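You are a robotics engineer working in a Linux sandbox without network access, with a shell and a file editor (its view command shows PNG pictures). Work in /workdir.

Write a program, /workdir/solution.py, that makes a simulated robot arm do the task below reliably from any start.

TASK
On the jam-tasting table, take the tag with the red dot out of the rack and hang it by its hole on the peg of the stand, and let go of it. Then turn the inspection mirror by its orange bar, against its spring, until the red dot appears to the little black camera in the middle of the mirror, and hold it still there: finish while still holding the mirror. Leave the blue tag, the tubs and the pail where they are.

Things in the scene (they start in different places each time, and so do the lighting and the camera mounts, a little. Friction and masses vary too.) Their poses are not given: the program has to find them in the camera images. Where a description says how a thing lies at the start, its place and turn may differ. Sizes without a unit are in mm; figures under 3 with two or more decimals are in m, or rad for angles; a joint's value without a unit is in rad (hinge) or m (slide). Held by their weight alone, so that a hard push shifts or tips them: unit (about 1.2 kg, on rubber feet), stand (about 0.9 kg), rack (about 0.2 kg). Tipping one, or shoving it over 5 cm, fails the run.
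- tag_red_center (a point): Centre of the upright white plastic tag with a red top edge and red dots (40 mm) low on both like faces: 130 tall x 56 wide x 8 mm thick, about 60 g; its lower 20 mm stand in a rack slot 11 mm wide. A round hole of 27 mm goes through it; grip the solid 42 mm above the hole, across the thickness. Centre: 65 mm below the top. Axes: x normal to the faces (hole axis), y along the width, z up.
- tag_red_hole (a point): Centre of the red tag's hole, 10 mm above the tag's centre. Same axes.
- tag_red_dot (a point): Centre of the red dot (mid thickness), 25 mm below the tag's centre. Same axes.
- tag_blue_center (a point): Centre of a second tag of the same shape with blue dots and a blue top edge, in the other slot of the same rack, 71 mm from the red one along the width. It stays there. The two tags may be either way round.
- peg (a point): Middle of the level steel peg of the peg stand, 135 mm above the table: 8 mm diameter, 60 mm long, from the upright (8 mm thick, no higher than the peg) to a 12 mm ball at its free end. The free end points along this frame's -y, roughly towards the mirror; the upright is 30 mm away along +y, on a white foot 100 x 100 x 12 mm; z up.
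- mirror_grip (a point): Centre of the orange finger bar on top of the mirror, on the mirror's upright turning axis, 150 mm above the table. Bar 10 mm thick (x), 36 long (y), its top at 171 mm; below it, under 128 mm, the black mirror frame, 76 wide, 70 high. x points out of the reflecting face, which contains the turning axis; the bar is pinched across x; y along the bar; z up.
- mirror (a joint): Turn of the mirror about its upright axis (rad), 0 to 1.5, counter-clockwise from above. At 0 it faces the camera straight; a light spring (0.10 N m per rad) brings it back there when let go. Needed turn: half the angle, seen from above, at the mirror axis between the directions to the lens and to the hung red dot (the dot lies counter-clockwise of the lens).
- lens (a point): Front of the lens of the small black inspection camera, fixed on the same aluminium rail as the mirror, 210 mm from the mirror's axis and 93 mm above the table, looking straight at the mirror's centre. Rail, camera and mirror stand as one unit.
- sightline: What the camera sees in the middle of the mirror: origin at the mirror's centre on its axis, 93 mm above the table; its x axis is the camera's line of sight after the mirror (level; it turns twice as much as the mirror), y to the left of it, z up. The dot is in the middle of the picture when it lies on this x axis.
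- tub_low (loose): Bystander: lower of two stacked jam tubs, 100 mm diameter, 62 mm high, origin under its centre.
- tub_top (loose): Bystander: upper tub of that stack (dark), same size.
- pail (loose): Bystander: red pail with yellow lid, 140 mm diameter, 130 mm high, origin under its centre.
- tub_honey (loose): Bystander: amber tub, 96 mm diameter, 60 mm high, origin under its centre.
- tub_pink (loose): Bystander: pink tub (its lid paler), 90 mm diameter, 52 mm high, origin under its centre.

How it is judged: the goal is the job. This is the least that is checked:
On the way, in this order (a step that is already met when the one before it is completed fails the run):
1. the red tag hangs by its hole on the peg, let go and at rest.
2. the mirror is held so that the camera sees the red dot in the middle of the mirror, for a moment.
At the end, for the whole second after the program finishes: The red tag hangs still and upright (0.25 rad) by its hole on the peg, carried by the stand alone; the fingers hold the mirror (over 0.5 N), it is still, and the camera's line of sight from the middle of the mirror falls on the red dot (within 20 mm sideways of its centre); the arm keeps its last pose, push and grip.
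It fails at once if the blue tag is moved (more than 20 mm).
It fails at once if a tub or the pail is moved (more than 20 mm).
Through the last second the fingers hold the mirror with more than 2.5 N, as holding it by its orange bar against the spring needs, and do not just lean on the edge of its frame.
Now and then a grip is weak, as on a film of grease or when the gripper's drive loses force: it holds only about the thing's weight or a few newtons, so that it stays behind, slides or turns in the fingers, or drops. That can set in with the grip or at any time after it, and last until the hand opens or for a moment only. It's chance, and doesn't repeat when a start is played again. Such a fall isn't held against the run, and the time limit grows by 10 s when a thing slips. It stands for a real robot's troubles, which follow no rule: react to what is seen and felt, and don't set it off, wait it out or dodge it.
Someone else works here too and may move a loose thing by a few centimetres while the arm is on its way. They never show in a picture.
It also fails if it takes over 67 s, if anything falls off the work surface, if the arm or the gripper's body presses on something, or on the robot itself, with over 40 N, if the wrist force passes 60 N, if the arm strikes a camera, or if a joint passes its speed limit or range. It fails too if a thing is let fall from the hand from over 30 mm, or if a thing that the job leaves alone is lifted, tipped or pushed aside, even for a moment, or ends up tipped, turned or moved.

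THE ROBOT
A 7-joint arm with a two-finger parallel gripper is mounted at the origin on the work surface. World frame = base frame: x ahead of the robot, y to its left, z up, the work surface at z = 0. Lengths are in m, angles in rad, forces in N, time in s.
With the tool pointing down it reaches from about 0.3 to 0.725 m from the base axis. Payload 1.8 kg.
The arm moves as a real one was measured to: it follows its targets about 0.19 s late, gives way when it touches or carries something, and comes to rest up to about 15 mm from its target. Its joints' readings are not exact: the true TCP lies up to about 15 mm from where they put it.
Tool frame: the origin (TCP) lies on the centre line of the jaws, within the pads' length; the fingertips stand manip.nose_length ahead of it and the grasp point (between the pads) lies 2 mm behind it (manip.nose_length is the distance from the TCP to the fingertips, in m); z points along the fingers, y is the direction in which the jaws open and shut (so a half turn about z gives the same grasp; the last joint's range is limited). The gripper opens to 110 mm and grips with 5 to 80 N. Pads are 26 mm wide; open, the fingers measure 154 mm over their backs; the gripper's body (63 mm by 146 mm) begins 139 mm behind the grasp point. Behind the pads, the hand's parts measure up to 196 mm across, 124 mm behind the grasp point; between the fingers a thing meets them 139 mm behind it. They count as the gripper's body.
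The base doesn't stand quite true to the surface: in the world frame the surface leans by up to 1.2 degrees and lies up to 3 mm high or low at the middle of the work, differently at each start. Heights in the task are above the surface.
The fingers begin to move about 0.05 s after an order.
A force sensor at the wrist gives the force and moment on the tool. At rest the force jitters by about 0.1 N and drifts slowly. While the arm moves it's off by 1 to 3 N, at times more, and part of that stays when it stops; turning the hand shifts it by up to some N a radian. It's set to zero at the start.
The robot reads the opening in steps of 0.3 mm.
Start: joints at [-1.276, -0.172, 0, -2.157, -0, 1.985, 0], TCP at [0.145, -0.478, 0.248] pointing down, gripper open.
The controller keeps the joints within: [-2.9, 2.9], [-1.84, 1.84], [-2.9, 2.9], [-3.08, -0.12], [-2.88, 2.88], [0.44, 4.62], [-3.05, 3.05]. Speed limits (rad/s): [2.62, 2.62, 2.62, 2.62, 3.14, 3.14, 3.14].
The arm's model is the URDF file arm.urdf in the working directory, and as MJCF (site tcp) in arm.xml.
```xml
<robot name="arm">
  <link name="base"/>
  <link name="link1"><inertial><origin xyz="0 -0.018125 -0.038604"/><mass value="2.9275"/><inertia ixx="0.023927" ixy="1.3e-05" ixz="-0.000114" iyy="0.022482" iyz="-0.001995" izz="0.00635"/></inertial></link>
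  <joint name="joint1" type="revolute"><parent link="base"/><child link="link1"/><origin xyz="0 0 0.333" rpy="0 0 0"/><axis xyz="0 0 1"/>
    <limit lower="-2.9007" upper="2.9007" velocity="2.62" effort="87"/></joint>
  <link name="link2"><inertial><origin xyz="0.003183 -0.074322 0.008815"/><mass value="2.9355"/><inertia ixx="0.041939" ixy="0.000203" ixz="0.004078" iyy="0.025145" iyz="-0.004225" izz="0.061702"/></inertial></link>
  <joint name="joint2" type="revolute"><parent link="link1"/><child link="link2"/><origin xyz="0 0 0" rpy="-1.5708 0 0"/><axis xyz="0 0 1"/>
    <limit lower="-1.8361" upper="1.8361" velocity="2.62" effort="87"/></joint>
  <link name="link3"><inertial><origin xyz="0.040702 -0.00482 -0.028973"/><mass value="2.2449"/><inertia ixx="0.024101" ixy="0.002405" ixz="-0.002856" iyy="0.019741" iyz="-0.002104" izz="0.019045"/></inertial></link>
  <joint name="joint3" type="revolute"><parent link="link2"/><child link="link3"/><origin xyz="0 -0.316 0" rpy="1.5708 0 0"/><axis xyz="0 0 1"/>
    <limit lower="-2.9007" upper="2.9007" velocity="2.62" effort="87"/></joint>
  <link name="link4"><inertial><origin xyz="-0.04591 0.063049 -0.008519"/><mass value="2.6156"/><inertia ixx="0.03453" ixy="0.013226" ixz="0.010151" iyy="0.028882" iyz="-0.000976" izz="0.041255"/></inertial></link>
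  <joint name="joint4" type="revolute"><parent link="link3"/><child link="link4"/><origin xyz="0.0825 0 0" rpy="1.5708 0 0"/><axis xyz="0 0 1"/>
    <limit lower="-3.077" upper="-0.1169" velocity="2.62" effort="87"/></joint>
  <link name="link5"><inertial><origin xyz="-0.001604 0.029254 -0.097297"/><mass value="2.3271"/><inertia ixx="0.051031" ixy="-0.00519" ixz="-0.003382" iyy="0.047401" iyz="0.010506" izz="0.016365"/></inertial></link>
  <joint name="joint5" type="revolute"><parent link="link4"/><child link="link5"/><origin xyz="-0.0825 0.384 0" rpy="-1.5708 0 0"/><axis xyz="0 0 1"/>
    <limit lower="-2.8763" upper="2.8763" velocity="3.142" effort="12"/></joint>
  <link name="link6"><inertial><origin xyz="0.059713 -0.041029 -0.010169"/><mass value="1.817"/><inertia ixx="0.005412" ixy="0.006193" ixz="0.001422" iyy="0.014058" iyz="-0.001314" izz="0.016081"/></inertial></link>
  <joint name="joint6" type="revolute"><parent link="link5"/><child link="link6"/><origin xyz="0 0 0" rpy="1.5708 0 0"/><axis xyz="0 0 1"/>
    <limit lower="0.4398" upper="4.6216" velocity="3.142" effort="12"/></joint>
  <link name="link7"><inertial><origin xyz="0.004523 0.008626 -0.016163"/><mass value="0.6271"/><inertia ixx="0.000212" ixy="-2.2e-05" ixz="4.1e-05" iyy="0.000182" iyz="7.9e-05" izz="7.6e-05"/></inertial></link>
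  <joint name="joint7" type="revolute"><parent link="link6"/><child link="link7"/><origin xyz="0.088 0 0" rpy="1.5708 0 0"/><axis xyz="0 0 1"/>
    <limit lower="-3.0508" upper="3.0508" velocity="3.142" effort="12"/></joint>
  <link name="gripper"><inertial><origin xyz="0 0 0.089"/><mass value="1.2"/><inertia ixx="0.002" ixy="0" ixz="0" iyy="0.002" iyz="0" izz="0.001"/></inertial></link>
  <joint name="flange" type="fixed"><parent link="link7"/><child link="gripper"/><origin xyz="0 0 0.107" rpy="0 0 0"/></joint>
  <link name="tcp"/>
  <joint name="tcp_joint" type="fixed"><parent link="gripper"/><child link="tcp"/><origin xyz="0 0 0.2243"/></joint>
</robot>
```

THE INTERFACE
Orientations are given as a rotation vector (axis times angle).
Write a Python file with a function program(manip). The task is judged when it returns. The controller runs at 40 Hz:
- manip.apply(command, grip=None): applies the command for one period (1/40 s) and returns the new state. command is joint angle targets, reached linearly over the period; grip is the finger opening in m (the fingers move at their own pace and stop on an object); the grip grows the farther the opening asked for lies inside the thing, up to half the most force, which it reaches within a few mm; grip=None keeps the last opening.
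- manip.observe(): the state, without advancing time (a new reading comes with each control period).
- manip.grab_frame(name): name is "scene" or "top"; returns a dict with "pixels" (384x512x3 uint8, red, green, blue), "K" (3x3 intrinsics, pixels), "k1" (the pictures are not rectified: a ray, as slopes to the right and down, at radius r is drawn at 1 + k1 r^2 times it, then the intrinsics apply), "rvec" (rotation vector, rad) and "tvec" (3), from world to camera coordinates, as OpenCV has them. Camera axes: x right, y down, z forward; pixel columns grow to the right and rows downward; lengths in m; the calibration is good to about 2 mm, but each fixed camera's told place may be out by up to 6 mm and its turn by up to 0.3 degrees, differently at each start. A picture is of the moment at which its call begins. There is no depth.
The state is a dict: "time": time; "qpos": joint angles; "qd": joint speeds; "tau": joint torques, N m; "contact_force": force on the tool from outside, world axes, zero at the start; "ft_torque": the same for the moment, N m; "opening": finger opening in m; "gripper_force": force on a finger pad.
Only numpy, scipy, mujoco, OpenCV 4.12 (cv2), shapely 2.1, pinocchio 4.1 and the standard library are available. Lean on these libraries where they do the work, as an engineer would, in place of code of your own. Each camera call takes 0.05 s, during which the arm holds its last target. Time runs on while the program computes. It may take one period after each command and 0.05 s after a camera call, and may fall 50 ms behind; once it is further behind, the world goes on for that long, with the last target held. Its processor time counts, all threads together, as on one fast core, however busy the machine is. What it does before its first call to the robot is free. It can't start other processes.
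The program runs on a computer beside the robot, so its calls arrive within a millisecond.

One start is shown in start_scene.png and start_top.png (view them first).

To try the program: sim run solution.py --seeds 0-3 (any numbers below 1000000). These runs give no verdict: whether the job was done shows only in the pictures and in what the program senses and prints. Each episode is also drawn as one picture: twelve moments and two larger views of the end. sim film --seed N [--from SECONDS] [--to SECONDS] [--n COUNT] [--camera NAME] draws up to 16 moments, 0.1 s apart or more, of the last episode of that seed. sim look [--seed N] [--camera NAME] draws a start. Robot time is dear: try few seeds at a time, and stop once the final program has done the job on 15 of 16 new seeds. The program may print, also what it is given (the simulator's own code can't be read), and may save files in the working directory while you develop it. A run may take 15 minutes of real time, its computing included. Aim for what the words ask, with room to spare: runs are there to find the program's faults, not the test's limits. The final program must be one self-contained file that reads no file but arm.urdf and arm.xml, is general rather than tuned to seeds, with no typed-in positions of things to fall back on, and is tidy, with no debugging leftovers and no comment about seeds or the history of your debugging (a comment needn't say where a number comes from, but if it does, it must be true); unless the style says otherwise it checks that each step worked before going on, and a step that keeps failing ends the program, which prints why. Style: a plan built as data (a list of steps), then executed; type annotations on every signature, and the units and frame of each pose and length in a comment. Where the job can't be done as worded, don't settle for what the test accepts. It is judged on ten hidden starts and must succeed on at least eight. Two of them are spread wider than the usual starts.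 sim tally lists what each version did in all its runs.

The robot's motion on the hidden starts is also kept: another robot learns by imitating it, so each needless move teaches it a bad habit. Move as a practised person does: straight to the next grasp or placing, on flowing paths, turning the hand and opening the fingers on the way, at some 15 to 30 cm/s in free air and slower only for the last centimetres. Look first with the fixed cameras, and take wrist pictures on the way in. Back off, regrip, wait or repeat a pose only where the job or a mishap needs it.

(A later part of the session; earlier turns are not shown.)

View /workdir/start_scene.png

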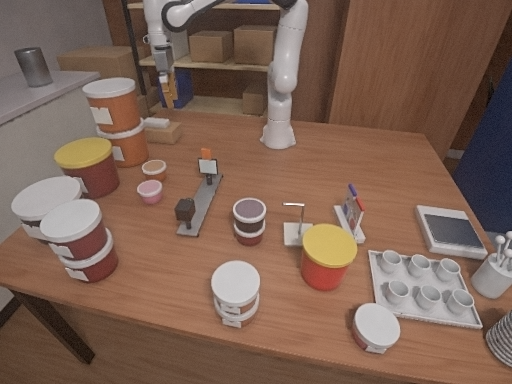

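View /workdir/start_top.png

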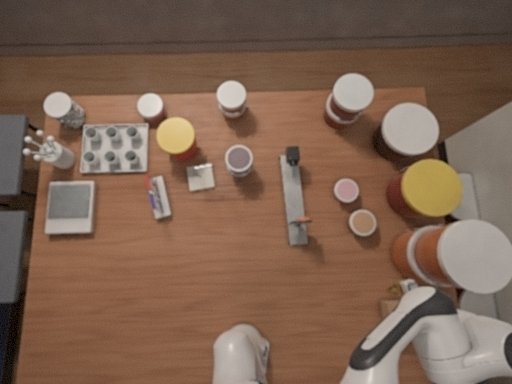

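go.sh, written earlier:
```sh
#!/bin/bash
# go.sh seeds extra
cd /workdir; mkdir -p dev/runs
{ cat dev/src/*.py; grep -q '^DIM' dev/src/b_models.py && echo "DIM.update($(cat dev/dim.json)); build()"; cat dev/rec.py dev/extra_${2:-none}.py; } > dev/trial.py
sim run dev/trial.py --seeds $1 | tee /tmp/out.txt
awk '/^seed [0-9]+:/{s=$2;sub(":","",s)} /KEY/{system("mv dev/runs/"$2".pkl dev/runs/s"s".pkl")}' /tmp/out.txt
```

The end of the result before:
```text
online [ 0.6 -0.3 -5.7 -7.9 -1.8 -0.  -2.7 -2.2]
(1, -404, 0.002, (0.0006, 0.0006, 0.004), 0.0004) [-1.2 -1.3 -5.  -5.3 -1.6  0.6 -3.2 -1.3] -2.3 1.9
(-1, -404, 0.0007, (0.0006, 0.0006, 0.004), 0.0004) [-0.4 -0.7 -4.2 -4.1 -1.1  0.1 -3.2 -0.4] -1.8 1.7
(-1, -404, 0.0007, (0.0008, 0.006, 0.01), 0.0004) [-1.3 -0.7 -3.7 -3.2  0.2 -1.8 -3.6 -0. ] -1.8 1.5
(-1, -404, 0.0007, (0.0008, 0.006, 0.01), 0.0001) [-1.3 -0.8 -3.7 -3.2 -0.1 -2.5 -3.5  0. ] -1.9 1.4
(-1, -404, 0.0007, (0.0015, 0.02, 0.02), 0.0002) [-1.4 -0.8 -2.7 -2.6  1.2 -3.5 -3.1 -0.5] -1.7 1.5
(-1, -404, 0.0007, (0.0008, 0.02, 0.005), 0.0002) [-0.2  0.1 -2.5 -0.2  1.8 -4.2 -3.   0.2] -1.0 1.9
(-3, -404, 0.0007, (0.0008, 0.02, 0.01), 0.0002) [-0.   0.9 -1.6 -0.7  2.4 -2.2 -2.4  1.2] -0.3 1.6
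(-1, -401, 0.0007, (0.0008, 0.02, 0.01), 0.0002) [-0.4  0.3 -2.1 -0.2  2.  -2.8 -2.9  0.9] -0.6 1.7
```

```bash
cd /workdir; wc -l dev/src/*; cat dev/src/a_head.py dev/src/b_models.py
```

```bash
cd /workdir; cat dev/src/c_vision.py; cat dev/ed.py dev/go.sh dev/build.py
```

```bash
cd /workdir; cat dev/src/d_world.py
```

```bash
cd /workdir; cat dev/src/e_arm.py; sed -n 1,330p dev/src/f_job.py
```

```bash
cd /workdir; sed -n 331,900p dev/src/f_job.py
```

```text
  127 dev/src/a_head.py
   86 dev/src/b_models.py
  257 dev/src/c_vision.py
  328 dev/src/d_world.py
  153 dev/src/e_arm.py
  839 dev/src/f_job.py
    1 dev/src/z_dev.py
 1791 total
"""Hang the red tag on the peg, then turn the mirror until the camera sees its dot.

World: one Kalman filter holds the poses of the things, the lean of the table, the
errors of the cameras and the offsets of the joints. It is fed by comparing pictures
with drawings of simple solid models, in small slices between control periods.
Arm: overlapping smooth strokes of the hand, tracked with friction compensation.
Job: the steps of PLAN, each with its own check and its own way to recover.

Units are m, rad, s and N unless a name or comment says mm or px. A pose is a 4x4
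matrix in the world (base) frame unless its comment names another frame.
"""
from __future__ import annotations

import copy
import itertools
import time
from collections import Counter, deque
from dataclasses import dataclass
from pathlib import Path
from typing import Any, Callable, Generator, Iterator, Sequence

import cv2
import mujoco
import numpy as np
from scipy.linalg import block_diag
from scipy.spatial import ConvexHull

cv2.setNumThreads(1)

Array = np.ndarray
Work = Generator[None, None, Any]  # a computation that pauses between its slices
MM = 1e-3


# ------------------------------------------------------------------------ geometry

def pose(place: Sequence[float] = (0, 0, 0), turn: Sequence[float] = (0, 0, 0)) -> Array:
    """Pose from a place (m) and a rotation vector (rad), both in the parent's frame."""
    out = np.eye(4)
    out[:3, :3] = cv2.Rodrigues(np.array(turn, float))[0]
    out[:3, 3] = place
    return out


def inverse(frame: Array) -> Array:
    out = np.eye(4)
    out[:3, :3] = frame[:3, :3].T
    out[:3, 3] = -frame[:3, :3].T @ frame[:3, 3]
    return out


def carry(frame: Array, points: Any) -> Array:
    """Points (m) given in a frame, expressed in that frame's parent."""
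    return np.asarray(points) @ frame[:3, :3].T + frame[:3, 3]


def difference(new: Array, old: Array) -> Array:
    """Shift (m) and turn (rad) from one pose to another, along their parent's axes."""
    turn = cv2.Rodrigues(new[:3, :3] @ old[:3, :3].T)[0].ravel()
    return np.concatenate([new[:3, 3] - old[:3, 3], turn])


def heading(direction: Array) -> float:
    """Angle (rad) of a direction about z, counter-clockwise from x."""
    return float(np.arctan2(direction[1], direction[0]))


def wrap(angle: float, period: float = 2 * np.pi) -> float:
    return (angle + period / 2) % period - period / 2


class Kinematics:
    """The arm's model. Joint angles in rad, poses in the world frame."""

    def __init__(self) -> None:
        path = Path("arm.xml")
        if not path.exists():
            path = Path(__file__).with_name("arm.xml")
        self.model = mujoco.MjModel.from_xml_path(str(path))
        self.data = mujoco.MjData(self.model)

    def tcp(self, joints: Array) -> Array:
        self.data.qpos[:] = joints
        mujoco.mj_kinematics(self.model, self.data)
        out = np.eye(4)
        out[:3, :3] = self.data.site_xmat[0].reshape(3, 3)
        out[:3, 3] = self.data.site_xpos[0]
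        return out

    def jacobian(self, joints: Array) -> Array:
        self.tcp(joints)
        mujoco.mj_comPos(self.model, self.data)
        out = np.zeros((6, 7))
        mujoco.mj_jacSite(self.model, self.data, out[:3], out[3:], 0)
        return out

    def dynamics(self, joints: Array) -> tuple[Array, Array]:
        """Mass matrix (kg m^2) and gravity torques (N m)."""
        self.jacobian(joints)
        self.data.qvel[:] = 0
        mujoco.mj_forward(self.model, self.data)
        out = np.zeros((7, 7))
        for row, axis in zip(out, np.eye(7)):
            mujoco.mj_mulM(self.model, self.data, row, axis)
        return out, self.data.qfrc_bias.copy()

    def solve(self, goal: Array, joints: Array, rounds: int = 3) -> Array:
        """Joints near the given ones that put the TCP at the goal; joint 3 stays put."""
        joints, free = joints.copy(), [0, 1, 3, 4, 5, 6]
        for _ in range(rounds):
            jac = self.jacobian(joints)[:, free]
            miss = difference(goal, self.tcp(joints))
            joints[free] += np.linalg.solve(jac.T @ jac + 1e-4 * np.eye(6), jac.T @ miss)
            joints[3] = min(joints[3], -0.55)  # keep the elbow from straightening
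        return joints

    def bones(self, joints: Array) -> list[tuple[Array, Array, float]]:
        """Capsules (two ends and a radius, m, world frame) that cover the arm's links."""
        tcp = self.tcp(joints)
        at = self.data.xpos.copy()
        side = self.data.xmat[5].reshape(3, 3)[:, 1]
        back = -tcp[:3, 2]
        return [(at[2], at[3], 0.09), (at[3], at[4], 0.11), (at[4], at[5], 0.075),
                ((at[4] + at[5]) / 2 + 0.05 * side, at[5] + 0.08 * side, 0.065),
                (at[5] - 0.03 * side, at[7], 0.062),
                (at[7] + 0.05 * back, at[7] - 0.055 * back, 0.056),
                (carry(tcp, (0, 0, -0.255)), carry(tcp, (0.05, 0.05, -0.255)), 0.04)]


# -------------------------------------------------------------------- solid models

@dataclass(frozen=True)
class Solid:
    """A convex piece of a body, in the body's frame (m)."""
    corners: Array
    planes: Array  # outward normal and offset of each face
    paints: Array  # for each face, which of the solid's colours it has


def solid(corners_mm: Any, round_axis: int | None = None) -> Solid:
    """Hull of the corners; the faces around a round axis share one colour."""
    corners = np.array(corners_mm, float) * MM
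    planes = np.unique(ConvexHull(corners).equations.round(6) + 0.0, axis=0)
    paints = np.arange(len(planes))
    if round_axis is not None:
        paints = (np.abs(planes[:, round_axis]) > 0.99).astype(int)
    return Solid(corners, planes, paints)


def box(xs: Sequence[float], ys: Sequence[float], zs: Sequence[float]) -> Solid:
    """Box from its extents (mm)."""
    return solid([(x, y, z) for x in xs for y in ys for z in zs])


def rod(axis: int, ends: Sequence[float], centre: Sequence[float], radius: float,
        sides: int = 8) -> Solid:
    """Cylinder (mm) along an axis; the centre gives the other two coordinates."""
    step = 2 * np.pi / sides
    radius *= np.sqrt(step / np.sin(step))
    ring = [np.add(centre, (radius * np.cos(a), radius * np.sin(a)))
            for a in step * (np.arange(sides) + 0.5)]
    return solid([np.insert(p, axis, end) for p in ring for end in ends], axis)


def tag_solids(y: float = 0.0, z: float = 0.0) -> list[Solid]:
    """Plate, coloured top edge, dot and hole of a tag centred at y, z (mm)."""
    across = (y - 28, y + 28)
    return [box((-4, 4), across, (z - 65, z + 55)), box((-4.3, 4.3), across, (z + 55, z + 65.3)),
            rod(0, (-4.3, 4.3), (y, z - 25), 20, 12), rod(0, (-4.1, 4.1), (y, z + 10), 13.5)]


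def base_solids(xs: Sequence[float], ys: Sequence[float], height: float) -> list[Solid]:
    """A plate (mm) on the table and the rim of shadow around it."""
    return [box(xs, ys, (0, height)), box(np.add(xs, (-8, 8)), np.add(ys, (-8, 8)), (0, 0.1))]


# Sizes in mm; those that the task doesn't give were measured in the pictures.
# Things have their origin on the table and z up. Rack: y towards the red tag. Stand:
# origin under the upright, peg along -y. Unit: origin under the mirror's axis, x towards
# the lens. The tag has its origin at its centre, and the hand uses the tool frame.
SOLIDS = {
    "tag": tag_solids(),
    "rack": [*base_solids((-30.5, 30.5), (-80.5, 80.5), 26), *tag_solids(-35.5, 71)],
    "stand": [*base_solids((-50, 50), (-50, 50), 12), rod(2, (12, 135), (0, 0), 4),
              rod(1, (-60, 4), (0, 135), 4), rod(1, (-65, -55), (0, 135), 5.4)],
    "unit": [*base_solids((-80, 280), (-35, 35), 12), rod(2, (12, 52), (0, 0), 11),
             box((227, 277), (-22.5, 22.5), (70, 116)), rod(0, (210, 227), (0, 93), 15),
             rod(2, (12, 80), (252, 0), 8)],
    "mirror": [box((-6, -1), (-38, 38), (58, 128)), box((-2, 0.1), (-34, 34), (62, 124)),
               box((-5, 5), (-18, 18), (128, 171))],
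    "pail": [rod(2, (0, 120), (0, 0), 64, 16), rod(2, (120, 130), (0, 0), 70, 16)],
    "tubs": [rod(2, (0, 114), (0, 0), 47, 16), rod(2, (114, 124), (0, 0), 50, 16),
             rod(2, (114, 124.5), (0, 0), 40, 16)],
    "hand": [box((-24, 24), (-72.5, 72.5), (-212, -142.5))],
    "wrist": [rod(2, (0, 1), (0, 0), 34.4, 16)],  # the dark cap over joint 7
}
FINGER = [solid([(x, y, z) for x in (-12.7, 12.7) for y, z in  # tool frame, pad at y = 0
                 ((0, -104), (40, -104), (30.7, -45), (2.7, 17), (0, 17))]),
          box((-14, 14), (12, 42), (-127, -103))]
HAND_BULK = [box((-40, 40), (-85, 85), (-220, -132)),  # tool frame, with room to spare
             box((-80, 80), (-80, 80), (-400, -212))]
TAG_IN_RACK = pose((0, 0.0355, 0.071))  # rack frame
WRIST_CAP = pose((0.001, 0, -0.404), (0, -0.215, 0))  # tool frame with joint 7 at zero


def finger_solids(opening: float) -> list[Solid]:
    """Both fingers in the tool frame, for an opening in m."""
    out = []
    for side in (0, np.pi):
        frame = pose(turn=(0, 0, side)) @ pose((0, opening / 2, 0))
        out += [Solid(carry(frame, s.corners), s.planes @ inverse(frame), s.paints)
                for s in FINGER]
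    return out
```

```text


# ------------------------------------------------------------- comparing with a picture

FINE = 3  # drawing samples per pixel side
TILE = 6  # px; colours are taken as even within a tile of this side
# Blur (px) of brightness and of hue; "small" is any shrunk picture.
SPREAD = {"scene": (0.5, 2.0), "top": (0.9, 2.1), "small": (0.72, 1.2)}
BANDS = (np.array([[0.3], [0.59], [0.11]], np.float32),  # RGB to brightness, and to hue
         np.array([[0.7, 0.5], [0.0, -1.0], [-0.7, 0.5]], np.float32))
# For each band: how firmly a tile keeps its faces' overall colours; least misfit variance.
BAND_FIT = ((0.4, 12.0), (1.0, 3.0))
PURE_RED = np.array([1.0, -2.6, 1.6])  # RGB weights that cancel both wood and white
SLOPE = np.array([[1, -8, 0, 8, -1]], np.float32) / 12


@dataclass
class Picture:
    """A rectified picture and the robot's readings at its moment."""
    camera: str
    pixels: Array
    lens: Array  # intrinsics, px
    told: Array  # the world's pose in the camera frame, as told
    joints: Array  # rad, as read
    opening: float  # m

    def shrunk(self, factor: int) -> Picture:
        if factor == 1:
            return self
        small = cv2.resize(self.pixels, None, fx=1 / factor, fy=1 / factor,
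                           interpolation=cv2.INTER_AREA)
        lens = self.lens.copy()
        lens[:2, 2] += 0.5 - factor / 2
        lens[:2] /= factor
        return Picture("small", cv2.GaussianBlur(small, (0, 0), 0.7), lens, self.told,
                       self.joints, self.opening)

    def project(self, points: Array) -> Array:
        """Pixel coordinates of points (m) in the camera frame."""
        return points[..., :2] / points[..., 2:] * self.lens[0, 0] + self.lens[:2, 2]


@dataclass(frozen=True)
class Window:
    """A rectangle of a picture, px."""
    left: int
    top: int
    width: int
    height: int

    def rays(self, picture: Picture, fine: int) -> Array:
        """Camera-frame slopes (x/z, y/z) of staggered samples, fine by fine per pixel."""
        row, col = np.indices((self.height * fine, self.width * fine), np.float32)
        stagger = np.tile(np.arange(fine, dtype=np.float32) + 0.5, row.size) / fine
        u = (col + stagger[:len(row), None]) / fine - 0.5 + self.left
        v = (row + 1 - stagger[None, :row.shape[1]]) / fine - 0.5 + self.top
        lens = picture.lens.astype(np.float32)
        return np.stack([u - lens[0, 2], v - lens[1, 2]]) / lens[0, 0]


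def draw(picture: Picture, window: Window, bodies: list[tuple[Array, list[Solid]]]
         ) -> tuple[Array, Array, Array]:
    """Ray-cast bodies (pose in the camera frame, solids). For each sample: its colour's
    number (0 for the background), its nearness (1/m), and whether the first body has it."""
    rays = window.rays(picture, FINE)
    paint = np.zeros(rays.shape[1:], np.int32)
    near = np.zeros(paint.shape, np.float32)
    first, count = 1, []
    for frame, solids in bodies:
        to_body = inverse(frame)
        for piece in solids:
            spots = (picture.project(carry(frame, piece.corners))
                     - (window.left - 0.5, window.top - 0.5)) * FINE
            x0, y0 = np.maximum(spots.min(0) - 1, 0).astype(int)
            x1, y1 = np.minimum(spots.max(0) + 2, paint.shape[::-1]).astype(int)
            if x0 >= x1 or y0 >= y1:
                continue
            area = np.s_[y0:y1, x0:x1]
            u, v = rays[0][area], rays[1][area]
            entry = np.full(u.shape, np.inf, np.float32)
            leave, face = near[area].copy(), np.zeros(u.shape, np.int32)
            for (a, b, c, d), own in zip((piece.planes @ to_body).tolist(), piece.paints):
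                nearness = u * (-a / d) + v * (-b / d) - c / d
                if d > 0:
                    face[nearness < entry] = first + own
                    np.minimum(entry, nearness, out=entry)
                else:
                    np.maximum(leave, nearness, out=leave)
            hit = entry > leave
            np.copyto(paint[area], face, where=hit)
            np.copyto(near[area], entry, where=hit)
            first += piece.paints.max() + 1
        count.append(first)
    return paint, near, (paint > 0) & (paint < count[0])


def tiles(layers: Array) -> Array:
    """Regroup rows x columns x layers as tiles x pixels x layers."""
    rows, cols = layers.shape[0] // TILE, layers.shape[1] // TILE
    return layers.reshape(rows, TILE, cols, TILE, -1).swapaxes(1, 2).reshape(
        rows * cols, TILE * TILE, -1)


@dataclass
class Match:
    """What a picture says about one body's shift (m) and turn (rad), camera axes."""
    weight: Array  # 6x6 information
    pull: Array  # information times the best correction
    explained: float  # share of the contrast along its edges that the drawing explains


def paint_tiles(basis: Array, light: Array, seen: Array, stiffness: float
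                ) -> tuple[Array, Array, Array]:
    """Least-squares colours of each face in each tile, held near the face's overall
    colour. Returns them, each tile's solver matrix and each tile's mean light."""
    count = basis.shape[2]
    gram, moment = basis.swapaxes(1, 2) @ basis, basis.swapaxes(1, 2) @ light
    mean = light.sum(1, keepdims=True) / seen.sum(1, keepdims=True)
    overall = np.linalg.solve(gram.sum(0) + 0.5 * np.eye(count), moment.sum(0) + 0.5 * mean.mean(0))
    hold = np.diag(np.r_[0.05, np.ones(count - 1)]) * stiffness
    solver = np.linalg.inv(gram + hold)
    local = solver @ (moment + hold @ overall)
    return local.astype(np.float32), solver.astype(np.float32), mean


def compare(picture: Picture, bodies: list[tuple[Array, list[Solid]]],
            hidden: Array) -> Match | None:
    """Linearise the misfit between a picture and the drawing of the first body.

    Face colours are unknowns, solved tile by tile, so the light doesn't matter; tiles
    that the drawing explains badly (clutter, shadows, glints) get little weight.
    """
    frame, solids = bodies[0]
    spots = picture.project(carry(frame, np.vstack([s.corners for s in solids])))
    low = np.maximum(spots.min(0) - 4, 0).astype(int)
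    high = np.minimum(spots.max(0) + 4 + TILE, hidden.shape[::-1]).astype(int)
    width, height = (high - low) // TILE * TILE
    if min(width, height) < TILE:
        return None
    window = Window(int(low[0]), int(low[1]), int(width), int(height))
    area = np.s_[low[1]:low[1] + height, low[0]:low[0] + width]
    paint, near, mine = draw(picture, window, bodies)
    if not mine.any():
        return None

    used = np.cumsum(np.bincount(paint.ravel())[1:] > 0)
    paint, count = np.concatenate([[0], used])[paint], used[-1] + 1
    pixel = np.arange(height).repeat(FINE)[:, None] * width + np.arange(width).repeat(FINE)
    sharp = np.bincount((pixel * count + paint).ravel(), minlength=height * width * count)
    sharp = sharp.reshape(height, width, count).astype(np.float32) / FINE ** 2

    halo = np.ones((4 * FINE + 1,) * 2, np.uint8)
    my_near, other_near = (cv2.dilate(near * part, halo)[1::FINE, 1::FINE]
                           for part in (mine, ~mine))
    owned = tiles((my_near > other_near) & ~hidden[area])
    keep = (owned[..., 0] * (1 - tiles(sharp).max(2))).sum(1) > 0.3
    if keep.sum() < 2:
        return None
    seen, owned = tiles(~hidden[area])[keep], owned[keep]

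    # How far (px) each pixel's point moves along u and v when the body shifts or turns.
    u, v = (tiles(slope)[keep][..., 0] for slope in window.rays(picture, 1))
    nearness, one = np.maximum(tiles(my_near)[keep], 0.1), np.ones_like(u)
    lever = (np.stack([u, v, one], -1) / nearness - frame[:3, 3])[:, :, None]
    shift = np.stack([np.stack([one, 0 * one, -u], -1), np.stack([0 * one, one, -v], -1)], 2)
    shift = shift * (nearness * owned * picture.lens[0, 0])[..., None]
    flow = np.concatenate([shift, np.cross(lever, shift)], -1).astype(np.float32)

    weight, pull, left, contrast = np.zeros((6, 6)), np.zeros(6), 500.0, 1000.0
    for band, spread, (stiffness, floor) in zip(BANDS, SPREAD[picture.camera], BAND_FIT):
        cover = cv2.GaussianBlur(sharp, (0, 0), spread, borderType=cv2.BORDER_REPLICATE)
        basis = tiles(cover)[keep] * seen
        light = tiles(picture.pixels[area])[keep] @ band * seen
        local, solver, mean = paint_tiles(basis, light, seen, stiffness)
        misfit = light - basis @ local
        squares = (misfit ** 2).sum((1, 2))
        slope = np.stack([tiles(cv2.filter2D(cover, -1, k))[keep] @ local for k in (SLOPE, SLOPE.T)], -1)
        jac = -(slope @ flow).reshape(len(flow), TILE * TILE, -1)
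        free = jac - basis @ (solver @ (basis.swapaxes(1, 2) @ jac))
        trust = 1 / (squares / seen.sum((1, 2)) + floor) / (3 + 4 * spread ** 2)
        weighted = (jac * trust[:, None, None]).reshape(-1, 6).T
        weight += weighted @ free.reshape(-1, 6)
        pull += weighted @ misfit.ravel()
        left, contrast = left + squares, contrast + (((light - mean) * seen) ** 2).sum((1, 2))
    #DEBUG
    if DEBUG is not None:
        DEBUG.append(dict(area=area, img=picture.pixels[area], paint=paint, keep=keep))
    #END
    return Match((weight + weight.T) / 2, pull, float(1 - np.mean(left / contrast)))


# ------------------------------------------------------------------- coarse searching

CELL = 0.005  # m, spacing of the search grid on the table
Probe = tuple[str, float, Array, float]  # cue, height (m), x-y points (m, body frame), weight


def patch(xs: Sequence[float], ys: Sequence[float]) -> Array:
    """Grid of points (m) from their coordinates (mm)."""
    return np.array([(x, y) for x in xs for y in ys]) * MM


def circle(radius: float, count: int = 12) -> Array:
    """Points (m) on a circle of a radius in mm."""
    angles = np.arange(count) * 2 * np.pi / count
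    return np.c_[np.cos(angles), np.sin(angles)] * radius * MM


def outline(xs: Sequence[float], ys: Sequence[float], count: int = 3) -> Array:
    """Points (m) along the sides of a rectangle with extents in mm."""
    inner = [np.linspace(*span, 2 * count + 1)[1::2] for span in (xs, ys)]
    return np.vstack([patch(xs, inner[1]), patch(inner[0], ys)])


PROBES: dict[str, list[Probe]] = {
    "rack": [("red", 0.134, patch([0], [15, 29, 43, 57]), 1.0),
             ("blue", 0.134, patch([0], [-15, -29, -43, -57]), 1.5),
             ("grey", 0.025, outline((-22, 22), (-72, 72)), 1.0),
             ("grey", 0.012, outline((-48, 48), (-98, 98)), -0.6)],
    "stand": [("grey", 0.012, np.vstack([patch([-40, 0, 40], [-40, 0, 40]), circle(25, 4)]), 1.0),
              ("grey", 0.008, outline((-64, 64), (-64, 64)), -1.0),
              ("thin", 0.135, patch([0], [-15, -30, -45, -58]), 0.4)],
    "unit": [("grey", 0.01, patch([-58, 40, 100, 160, 268], [-22, 22]), 1.0),
             ("grey", 0.01, patch([-60, 10, 80, 150, 220], [-50, 50]), -0.9),
             ("grey", 0.01, patch([-96, 300], [-20, 20]), -0.3),
             ("dark", 0.11, patch([238, 265], [-12, 12]), 0.25),
             ("red", 0.16, patch([0], [-10, 10]), 0.25)],
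    "tag": [("red", 0.008, patch([-33, -17], [-8, 8]), 1.0),  # lying flat, its top along x
            ("grey", 0.008, patch([-57, 28, 44], [-19, 0, 19]), 1.0),
            ("grey", 0.004, outline((-80, 80), (-43, 43)), -0.7)],
    "pail": [("yellow", 0.13, circle(60), 1.0), ("yellow", 0.13, circle(82), -1.0)],
    "tubs": [("mauve", 0.124, circle(28), 1.0), ("grey", 0.124, circle(45), 0.5),
             ("mauve", 0.124, circle(62), -0.5)],
}


def cue(pixels: Array, name: str, wood: Array) -> Array:
    """How much (0 to 1) each pixel shows a cue, given the colour of the table."""
    light = pixels.astype(np.float32)
    red, green, blue = cv2.split(light)
    total = red + green + blue + 20
    warmth = (wood[0] - wood[2]) / (wood.sum() + 20)
    if name == "grey":
        value = 1.7 - 2.2 * np.abs(red - blue) / total / warmth
    elif name == "red":
        value = ((red - green) / total - (wood[0] - wood[1]) / (wood.sum() + 20) - 0.02) / 0.08
    elif name == "blue":
        value = (blue - green) / total / 0.06 - 0.2
    elif name == "yellow":
        value = (2 * green - red - blue) / total / 0.08 - 0.4
    elif name == "mauve":
        value = np.minimum((blue - green) / total / 0.015 + 0.6, 3 - (red - green) / total / 0.03)
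    elif name == "dark":
        value = np.minimum((0.95 - total / wood.sum()) / 0.2, 1.7 - 2.2 * np.abs(red - blue) / total / warmth)
    else:
        value = cv2.absdiff(pixels, cv2.medianBlur(pixels, 5)).max(2).astype(np.float32) / 25
    return np.clip(value, 0, 1).astype(np.float32)
def sub(f,*pairs):
    f='/workdir/dev/src/'+f;s=open(f).read()
    for a,b in pairs:
        if isinstance(a,tuple):
            i=s.index(a[0]);j=s.index(a[1],i);s=s[:i]+b+s[j:]
        else:
            assert a in s,a
            s=s.replace(a,b)
    open(f,'w').write(s)
#!/bin/bash
# go.sh seeds extra
cd /workdir; mkdir -p dev/runs
{ cat dev/src/*.py; grep -q '^DIM' dev/src/b_models.py && echo "DIM.update($(cat dev/dim.json)); build()"; cat dev/rec.py dev/extra_${2:-none}.py; } > dev/trial.py
sim run dev/trial.py --seeds $1 | tee /tmp/out.txt
awk '/^seed [0-9]+:/{s=$2;sub(":","",s)} /^ *KEY/{system("mv dev/runs/"$2".pkl dev/runs/s"s".pkl")}' /tmp/out.txt
import glob,re
s=''.join(open(f).read() for f in sorted(glob.glob('/workdir/dev/src/[a-y]*.py')))
s=re.sub(r' *#DEBUG\n.*?#END\n','',s,flags=re.S)
open('/workdir/solution.py','w').write(re.sub(r'\n{4,}','\n\n\n',s))
```

```text


# ------------------------------------------------------------------------- the world

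# Prior standard deviations of the filter's unknowns.
PRIOR = {
    "scene": [0.0035] * 3 + [0.0025] * 3,  # error of the told camera pose: m, rad
    "top": [0.0035] * 3 + [0.0025] * 3,
    "table": [0.002, 0.012, 0.012],  # height (m) at the middle of the work, leans (rad)
    "joints": [0.009] * 7,  # true minus read angle, rad
    "rack": [0.01, 0.01, 0.1],  # x, y (m) and heading (rad) on the table
    "stand": [0.01, 0.01, 0.1],
    "unit": [0.01, 0.01, 0.1],
    "pail": [0.01, 0.01, 1e-4],
    "tubs": [0.01, 0.01, 1e-4],
    "mirror": [1e-4],  # turn, rad; while it's held, the turn less the hand's
    "tag": [0.001, 0.001, 0.0003, 0.003, 0.003, 0.01],  # m, rad, from its seat, own axes
}
_ENDS = np.cumsum([len(v) for v in PRIOR.values()])
AT = {name: slice(end - len(PRIOR[name]), end) for name, end in zip(PRIOR, _ENDS)}
WORK_MIDDLE = np.array([0.5, 0.0, 0.0])  # m, world frame: the middle of the arm's reach
# Error that the simple models leave in the pose seen in any one picture: across the
# view (m), in depth (m) and in turn (rad).
VIEW_NOISE = {"hand": (0.0008, 0.006, 0.01), "wrist": (0.0007, 0.005, 0.3),
              "mirror": (0.001, 0.001, 0.03), "tubs": (0.001, 0.004, 0.05)}
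USUAL_VIEW_NOISE = (0.0005, 0.001, 0.004)
ROUND_THINGS = ("pail", "tubs")
RED_ENOUGH = 50.0  # grey levels, from World.redness
GOOD_MATCH, POOR_MATCH = 0.6, 0.45  # shares of contrast explained


def lying_flat(place: Sequence[float]) -> Array:
    """Table-frame pose of the tag lying at x, y (m), its top towards a heading (rad)."""
    return (pose((place[0], place[1], 0.004), (0, 0, place[2] + np.pi))
            @ pose(turn=(0, -np.pi / 2, 0)))


class World:
    """Estimate of everything that the cameras can tell."""

    def __init__(self, kinematics: Kinematics) -> None:
        self.kinematics = kinematics
        self.mean = np.zeros(_ENDS[-1])
        self.cov = np.diag(np.concatenate(list(PRIOR.values())) ** 2)
        self.known = {"hand", "wrist"}
        self.tag_parent, self.tag_seat = "rack", TAG_IN_RACK  # seat: in the parent's frame
        self.mirror_held = False
        self.wood: dict[str, Array] = {}

    def pose(self, body: str, joints: Array | None = None, mean: Array | None = None) -> Array:
        """World pose of a body; the hand and what it holds need the read joints (rad)."""
        mean = self.mean if mean is None else mean
        if body == "hand":
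            return self.kinematics.tcp(joints + mean[AT["joints"]])
        if body == "wrist":
            return self.kinematics.tcp(np.append((joints + mean[AT["joints"]])[:6], 0)) @ WRIST_CAP
        own = mean[AT[body]]
        if body == "table":
            lean = pose(WORK_MIDDLE + (0, 0, own[0]), (own[1], own[2], 0))
            lean[:3, 3] -= lean[:3, :3] @ WORK_MIDDLE
            return lean
        if body == "tag":
            return self.pose(self.tag_parent, joints, mean) @ self.tag_seat @ pose(own[:3], own[3:])
        if body == "mirror":
            unit, turn = self.pose("unit", joints, mean), own[0]
            if self.mirror_held:
                jaws = unit[:3, :3].T @ self.pose("hand", joints, mean)[:3, 1]
                turn += wrap(heading(jaws) - 0.7, np.pi) + 0.7
            return unit @ pose(turn=(0, 0, turn))
        return self.pose("table", joints, mean) @ pose((own[0], own[1], 0), (0, 0, own[2]))

    def camera(self, picture: Picture, name: str, mean: Array | None = None) -> Array:
        """The world's pose in the frame of the named camera."""
        own = (self.mean if mean is None else mean)[AT[name]]
        return pose(own[:3], own[3:]) @ picture.told

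    def depends(self, body: str) -> list[str]:
        """The groups of unknowns that a body's pose depends on."""
        if body in ("hand", "wrist"):
            return ["joints"]
        if body == "tag":
            return ["tag"] + self.depends(self.tag_parent)
        if body == "mirror":
            return ["mirror", "unit", "table"] + ["joints"] * self.mirror_held
        return sorted({body, "table"})

    def slopes(self, locate: Callable[[Array], Array], groups: list[str]) -> Array:
        """Derivative of a pose (shift, turn) with respect to the unknowns."""
        out, base, step = np.zeros((6, len(self.mean))), locate(self.mean), 1e-4
        for group in groups:
            for index in range(AT[group].start, AT[group].stop):
                nudged = self.mean.copy()
                nudged[index] += step
                out[:, index] = difference(locate(nudged), base) / step
        return out

    def reset(self, group: str, value: Any, spread: Sequence[float]) -> None:
        """Forget a group of unknowns and start it again from a guess."""
        own = AT[group]
        self.mean[own] = value
        self.cov[own, :] = self.cov[:, own] = 0
        self.loosen(group, spread)

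    def loosen(self, group: str, spread: Sequence[float]) -> None:
        self.cov[AT[group], AT[group]] += np.diag(np.square(spread))

    def copy(self) -> World:
        twin = copy.copy(self)
        twin.mean, twin.cov, twin.known = self.mean.copy(), self.cov.copy(), set(self.known)
        return twin

    def adopt(self, other: World) -> None:
        vars(self).update(vars(other))

    def seat_tag(self, parent: str, seat: Array, spread: Sequence[float]) -> None:
        """Start the tag afresh at a pose in a parent's frame."""
        self.tag_parent, self.tag_seat = parent, seat
        self.reset("tag", 0, spread)

    def put(self, body: str, place: Array) -> None:
        """Start a thing afresh at x, y (m) and a heading (rad) on the table; the tag is
        then taken to lie flat."""
        self.known.add(body)
        if body == "tag":
            self.seat_tag("table", lying_flat(place), (0.004, 0.01, 0.01, 0.1, 0.08, 0.08))
        else:
            self.reset(body, place, PRIOR[body])

    def hand_tag_over(self, joints: Array, across: int) -> None:
        """Seat the tag in the hand. The jaws centre and square it along its own axis
        number `across`; the rest of its pose, with its uncertainty, stays as it was."""
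        def in_hand(mean: Array) -> Array:
            return inverse(self.pose("hand", joints, mean)) @ self.pose("tag", joints, mean)

        seat = in_hand(self.mean)
        change = np.eye(len(self.mean))
        change[AT["tag"]] = (block_diag(seat[:3, :3].T, seat[:3, :3].T)
                             @ self.slopes(in_hand, ["joints"] + self.depends("tag")))
        free = np.r_[np.arange(3) != across, np.arange(3) == across]
        change[AT["tag"]] *= free[:, None]
        normal = seat[:3, across] * np.sign(seat[1, across])
        seat[:3, :3] = pose(turn=np.cross(normal, (0, 1, 0)))[:3, :3] @ seat[:3, :3]
        seat[1, 3] = 0
        self.tag_parent, self.tag_seat = "hand", seat
        self.mean[AT["tag"]] = 0
        self.cov = change @ self.cov @ change.T
        self.loosen("tag", np.repeat((0.0005, 0.005), 3))

    def allow_slip(self, joints: Array, slide: float, turn: float) -> None:
        """Allow that the held tag has slid down (m) and turned about the pads (rad)."""
        down = -self.pose("tag", joints)[2, :3]
        jaws, pads = self.tag_seat[1, :3], inverse(self.tag_seat)[:3, 3]
        for way in (np.r_[down - jaws * (down @ jaws), 0, 0, 0] * slide,
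                    np.r_[np.cross(pads, jaws), jaws] * turn):
            self.cov[AT["tag"], AT["tag"]] += np.outer(way, way)

    def solids(self, body: str, opening: float) -> list[Solid]:
        return SOLIDS[body] + (finger_solids(opening) if body == "hand" else [])

    def arm_shadow(self, picture: Picture, name: str) -> Array:
        """Mask of the pixels that the arm's links may cover."""
        mask = np.zeros(picture.pixels.shape[:2], np.uint8)
        camera = self.camera(picture, name)
        for start, end, radius in self.kinematics.bones(picture.joints + self.mean[AT["joints"]]):
            centres = carry(camera, np.linspace(start, end, 6))
            for spot, centre in zip(picture.project(centres), centres):
                size = radius * picture.lens[0, 0] * np.linalg.norm(centre) / centre[2] ** 2
                cv2.circle(mask, spot.round().astype(int).tolist(), int(size + 1), 1, -1)
        return mask > 0

    def in_plain_view(self, picture: Picture, body: str) -> Array:
        """Mask (0 or 1) of the pixels where neither the arm nor a tub or pail hides a body."""
        seen = (~self.arm_shadow(picture, picture.camera)).astype(np.float32)
        if body not in ROUND_THINGS:
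            for thing in self.known.intersection(ROUND_THINGS):
                frame = self.camera(picture, picture.camera) @ self.pose(thing)
                spots = picture.project(carry(frame, np.vstack([s.corners for s in SOLIDS[thing]])))
                cv2.fillConvexPoly(seen, cv2.convexHull(spots.round().astype(np.int32)), 0.0)
        return seen

    def match(self, picture: Picture, body: str, shrink: int = 1,
              mean: Array | None = None) -> Match | None:
        """Compare a picture with a drawing of one body among all the others."""
        small = picture.shrunk(shrink)
        hidden = self.arm_shadow(small, picture.camera)
        names = [body] + sorted(self.known - {body, "wrist"})
        if body == "wrist":
            names, hidden = [body], np.zeros_like(hidden)
        camera = self.camera(picture, picture.camera, mean)
        return compare(small, [(camera @ self.pose(name, picture.joints, mean),
                                self.solids(name, picture.opening)) for name in names], hidden)

    def fit(self, views: list[tuple[Picture, str]], shrinks: Sequence[int] = (2, 2, 1, 1, 1),
            ) -> Work:
        """Iterated Kalman update from (picture, body) pairs, coarse to fine. Returns how
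        well the drawing explains each pair (0 to 1)."""
        def in_camera(picture: Picture, body: str, mean: Array) -> Array:
            return self.camera(picture, picture.camera, mean) @ self.pose(body, picture.joints, mean)

        slopes = []
        for picture, body in views:
            slopes.append(self.slopes(lambda m: in_camera(picture, body, m),
                                      self.depends(body) + [picture.camera]))
            yield
        mean, prior = self.mean.copy(), np.linalg.inv(self.cov)
        for shrink in shrinks:
            weight, pull, scores = prior.copy(), prior @ (self.mean - mean), []
            for (picture, body), slope in zip(views, slopes):
                match = self.match(picture, body, shrink, mean)
                scores.append(match.explained if match else 0.0)
                if match:
                    noise = np.repeat(VIEW_NOISE.get(body, USUAL_VIEW_NOISE), (2, 1, 3)) ** 2
                    soften = np.linalg.inv(np.eye(6) + match.weight * noise)
                    weight += slope.T @ soften @ match.weight @ slope
                    pull += slope.T @ soften @ match.pull
                yield
            mean += np.linalg.solve(weight, pull)
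        self.mean, self.cov = mean, np.linalg.inv(weight)
        return scores

    def search(self, pictures: list[Picture], body: str, centre: Array,
               reach: Sequence[float], headings: Array) -> Work:
        """Candidate places (x, y in m, heading in rad, table frame), best first, for a
        body, within a reach (m, along x and y) of a centre."""
        probes = PROBES[body]
        pad = int(max(np.hypot(*p[2].T).max() for p in probes) / CELL) + 2
        half = (np.array(reach) / CELL).astype(int)
        xs, ys = (centre[i] + CELL * np.arange(-half[i] - pad, half[i] + pad + 1) for i in (0, 1))
        grid = np.stack([*np.meshgrid(xs, ys, indexing="ij"), np.zeros((len(xs), len(ys)))], -1)
        maps = [np.zeros(grid.shape[:2], np.float32) for _ in probes]
        counts = [np.zeros_like(m) for m in maps]
        for picture in pictures:
            table = self.camera(picture, picture.camera) @ self.pose("table")
            seen = self.in_plain_view(picture, body)
            ground = carry(table, grid).astype(np.float32)
            cues = {}
            for (name, height, _, _), total, count in zip(probes, maps, counts):
                if name not in cues:
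                    cues[name] = cue(picture.pixels, name, self.wood[picture.camera]) * seen
                spots = picture.project(ground + table[:3, 2] * height).astype(np.float32)
                total += cv2.remap(cues[name], spots, None, cv2.INTER_LINEAR)
                count += cv2.remap(seen, spots, None, cv2.INTER_LINEAR)
                yield
        maps = [cv2.GaussianBlur(m / np.maximum(c, 1), (0, 0), 0.8) * (p[3] / len(p[2]))
                for m, c, p in zip(maps, counts, probes)]
        rows, cols = 2 * half + 1
        best = np.full((rows, cols), -np.inf, np.float32)
        best_angle = np.zeros((rows, cols), np.float32)
        for angle in headings:
            turn = pose(turn=(0, 0, angle))[:2, :2]
            score = np.zeros((rows, cols), np.float32)
            for layer, probe in zip(maps, probes):
                for i, j in (np.round(probe[2] @ turn.T / CELL).astype(int) + pad).tolist():
                    score += layer[i:i + rows, j:j + cols]
            best_angle[score > best] = angle
            np.maximum(best, score, out=best)
            yield
        places = []
        for _ in range(6):
            i, j = np.unravel_index(best.argmax(), best.shape)
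            places.append(np.array([xs[i + pad], ys[j + pad], best_angle[i, j]]))
            best[max(i - 6, 0):i + 7, max(j - 6, 0):j + 7] = -np.inf
        return places

    def locate(self, pictures: list[Picture], body: str, centre: Array,
               reach: Sequence[float], headings: Array) -> Work:
        """Search for a thing on the table. Returns a copy of the world with the thing at
        the best candidate place, and how well the drawing explains the pictures there."""
        best, best_score = self, 0.0
        parts = [body] + ["mirror"] * (body == "unit")
        for place in (yield from self.search(pictures, body, centre, reach, headings)):
            trial = self.copy()
            trial.put(body, place)
            trial.known.update(parts)
            start = trial.copy()
            scores = yield from trial.fit([(p, part) for part in parts for p in pictures], (2, 2, 2, 1))
            scores = np.reshape(scores, (len(parts), -1))
            score = (scores[:, 0] + scores.max(1)).min() / 2
            if score > best_score:
                start.mean[AT[body]] = trial.mean[AT[body]]
                best, best_score = start, score
            if best_score > GOOD_MATCH:
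                break
        return best, best_score

    def redness(self, picture: Picture) -> float:
        """How well the picture's pure red (not brown or white) falls on the tag's visible
        top edge and dot: a matched filter, in grey levels."""
        camera = self.camera(picture, picture.camera)
        frames = {name: camera @ self.pose(name, picture.joints) for name in self.known - {"wrist"}}
        tag = frames.pop("tag")
        plate, edge, dot, _ = SOLIDS["tag"]
        spots = picture.project(carry(tag, np.vstack([edge.corners, dot.corners])))
        low = np.maximum(spots.min(0) - 5, 0).astype(int)
        high = np.minimum(spots.max(0) + 6, picture.pixels.shape[1::-1]).astype(int)
        if (high <= low).any():
            return 0.0
        others = [(frame, self.solids(name, picture.opening)) for name, frame in frames.items()]
        _, _, marks = draw(picture, Window(*low, *(high - low)), [(tag, [edge, dot]), (tag, [plate]), *others])
        marks = cv2.resize(marks.astype(np.float32), (high - low).tolist(), interpolation=cv2.INTER_AREA)
        marks = cv2.GaussianBlur(marks, (0, 0), SPREAD[picture.camera][1])
        red = np.maximum(picture.pixels[low[1]:high[1], low[0]:high[0]] @ PURE_RED, 0)
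        return float((marks * red).sum() / (np.linalg.norm(marks) + 0.1))

    def learn_wood(self, picture: Picture) -> None:
        spots = patch(np.linspace(250, 750, 20), np.linspace(-400, 400, 30))
        u, v = picture.project(carry(picture.told, np.c_[spots, 0 * spots[:, 0]])).astype(int).T
        self.wood[picture.camera] = np.median(picture.pixels[v, u], axis=0)


class Cameras:
    """Takes pictures and rectifies them."""

    def __init__(self, manip: Any) -> None:
        self.manip = manip
        self.maps: dict[str, tuple[Array, Array]] = {}

    def take(self, name: str) -> Picture:
        state = self.manip.observe()
        shot = self.manip.grab_frame(name)
        lens = np.array(shot["K"], float)
        if name not in self.maps:
            self.maps[name] = cv2.initUndistortRectifyMap(
                lens, np.array([shot["k1"], 0, 0, 0]), None, lens,
                shot["pixels"].shape[1::-1], cv2.CV_32FC1)
        pixels = cv2.remap(np.asarray(shot["pixels"]), *self.maps[name], cv2.INTER_CUBIC)
        return Picture(name, pixels, lens, pose(shot["tvec"], shot["rvec"]),
                       np.array(state["qpos"]), float(state["opening"]))
```

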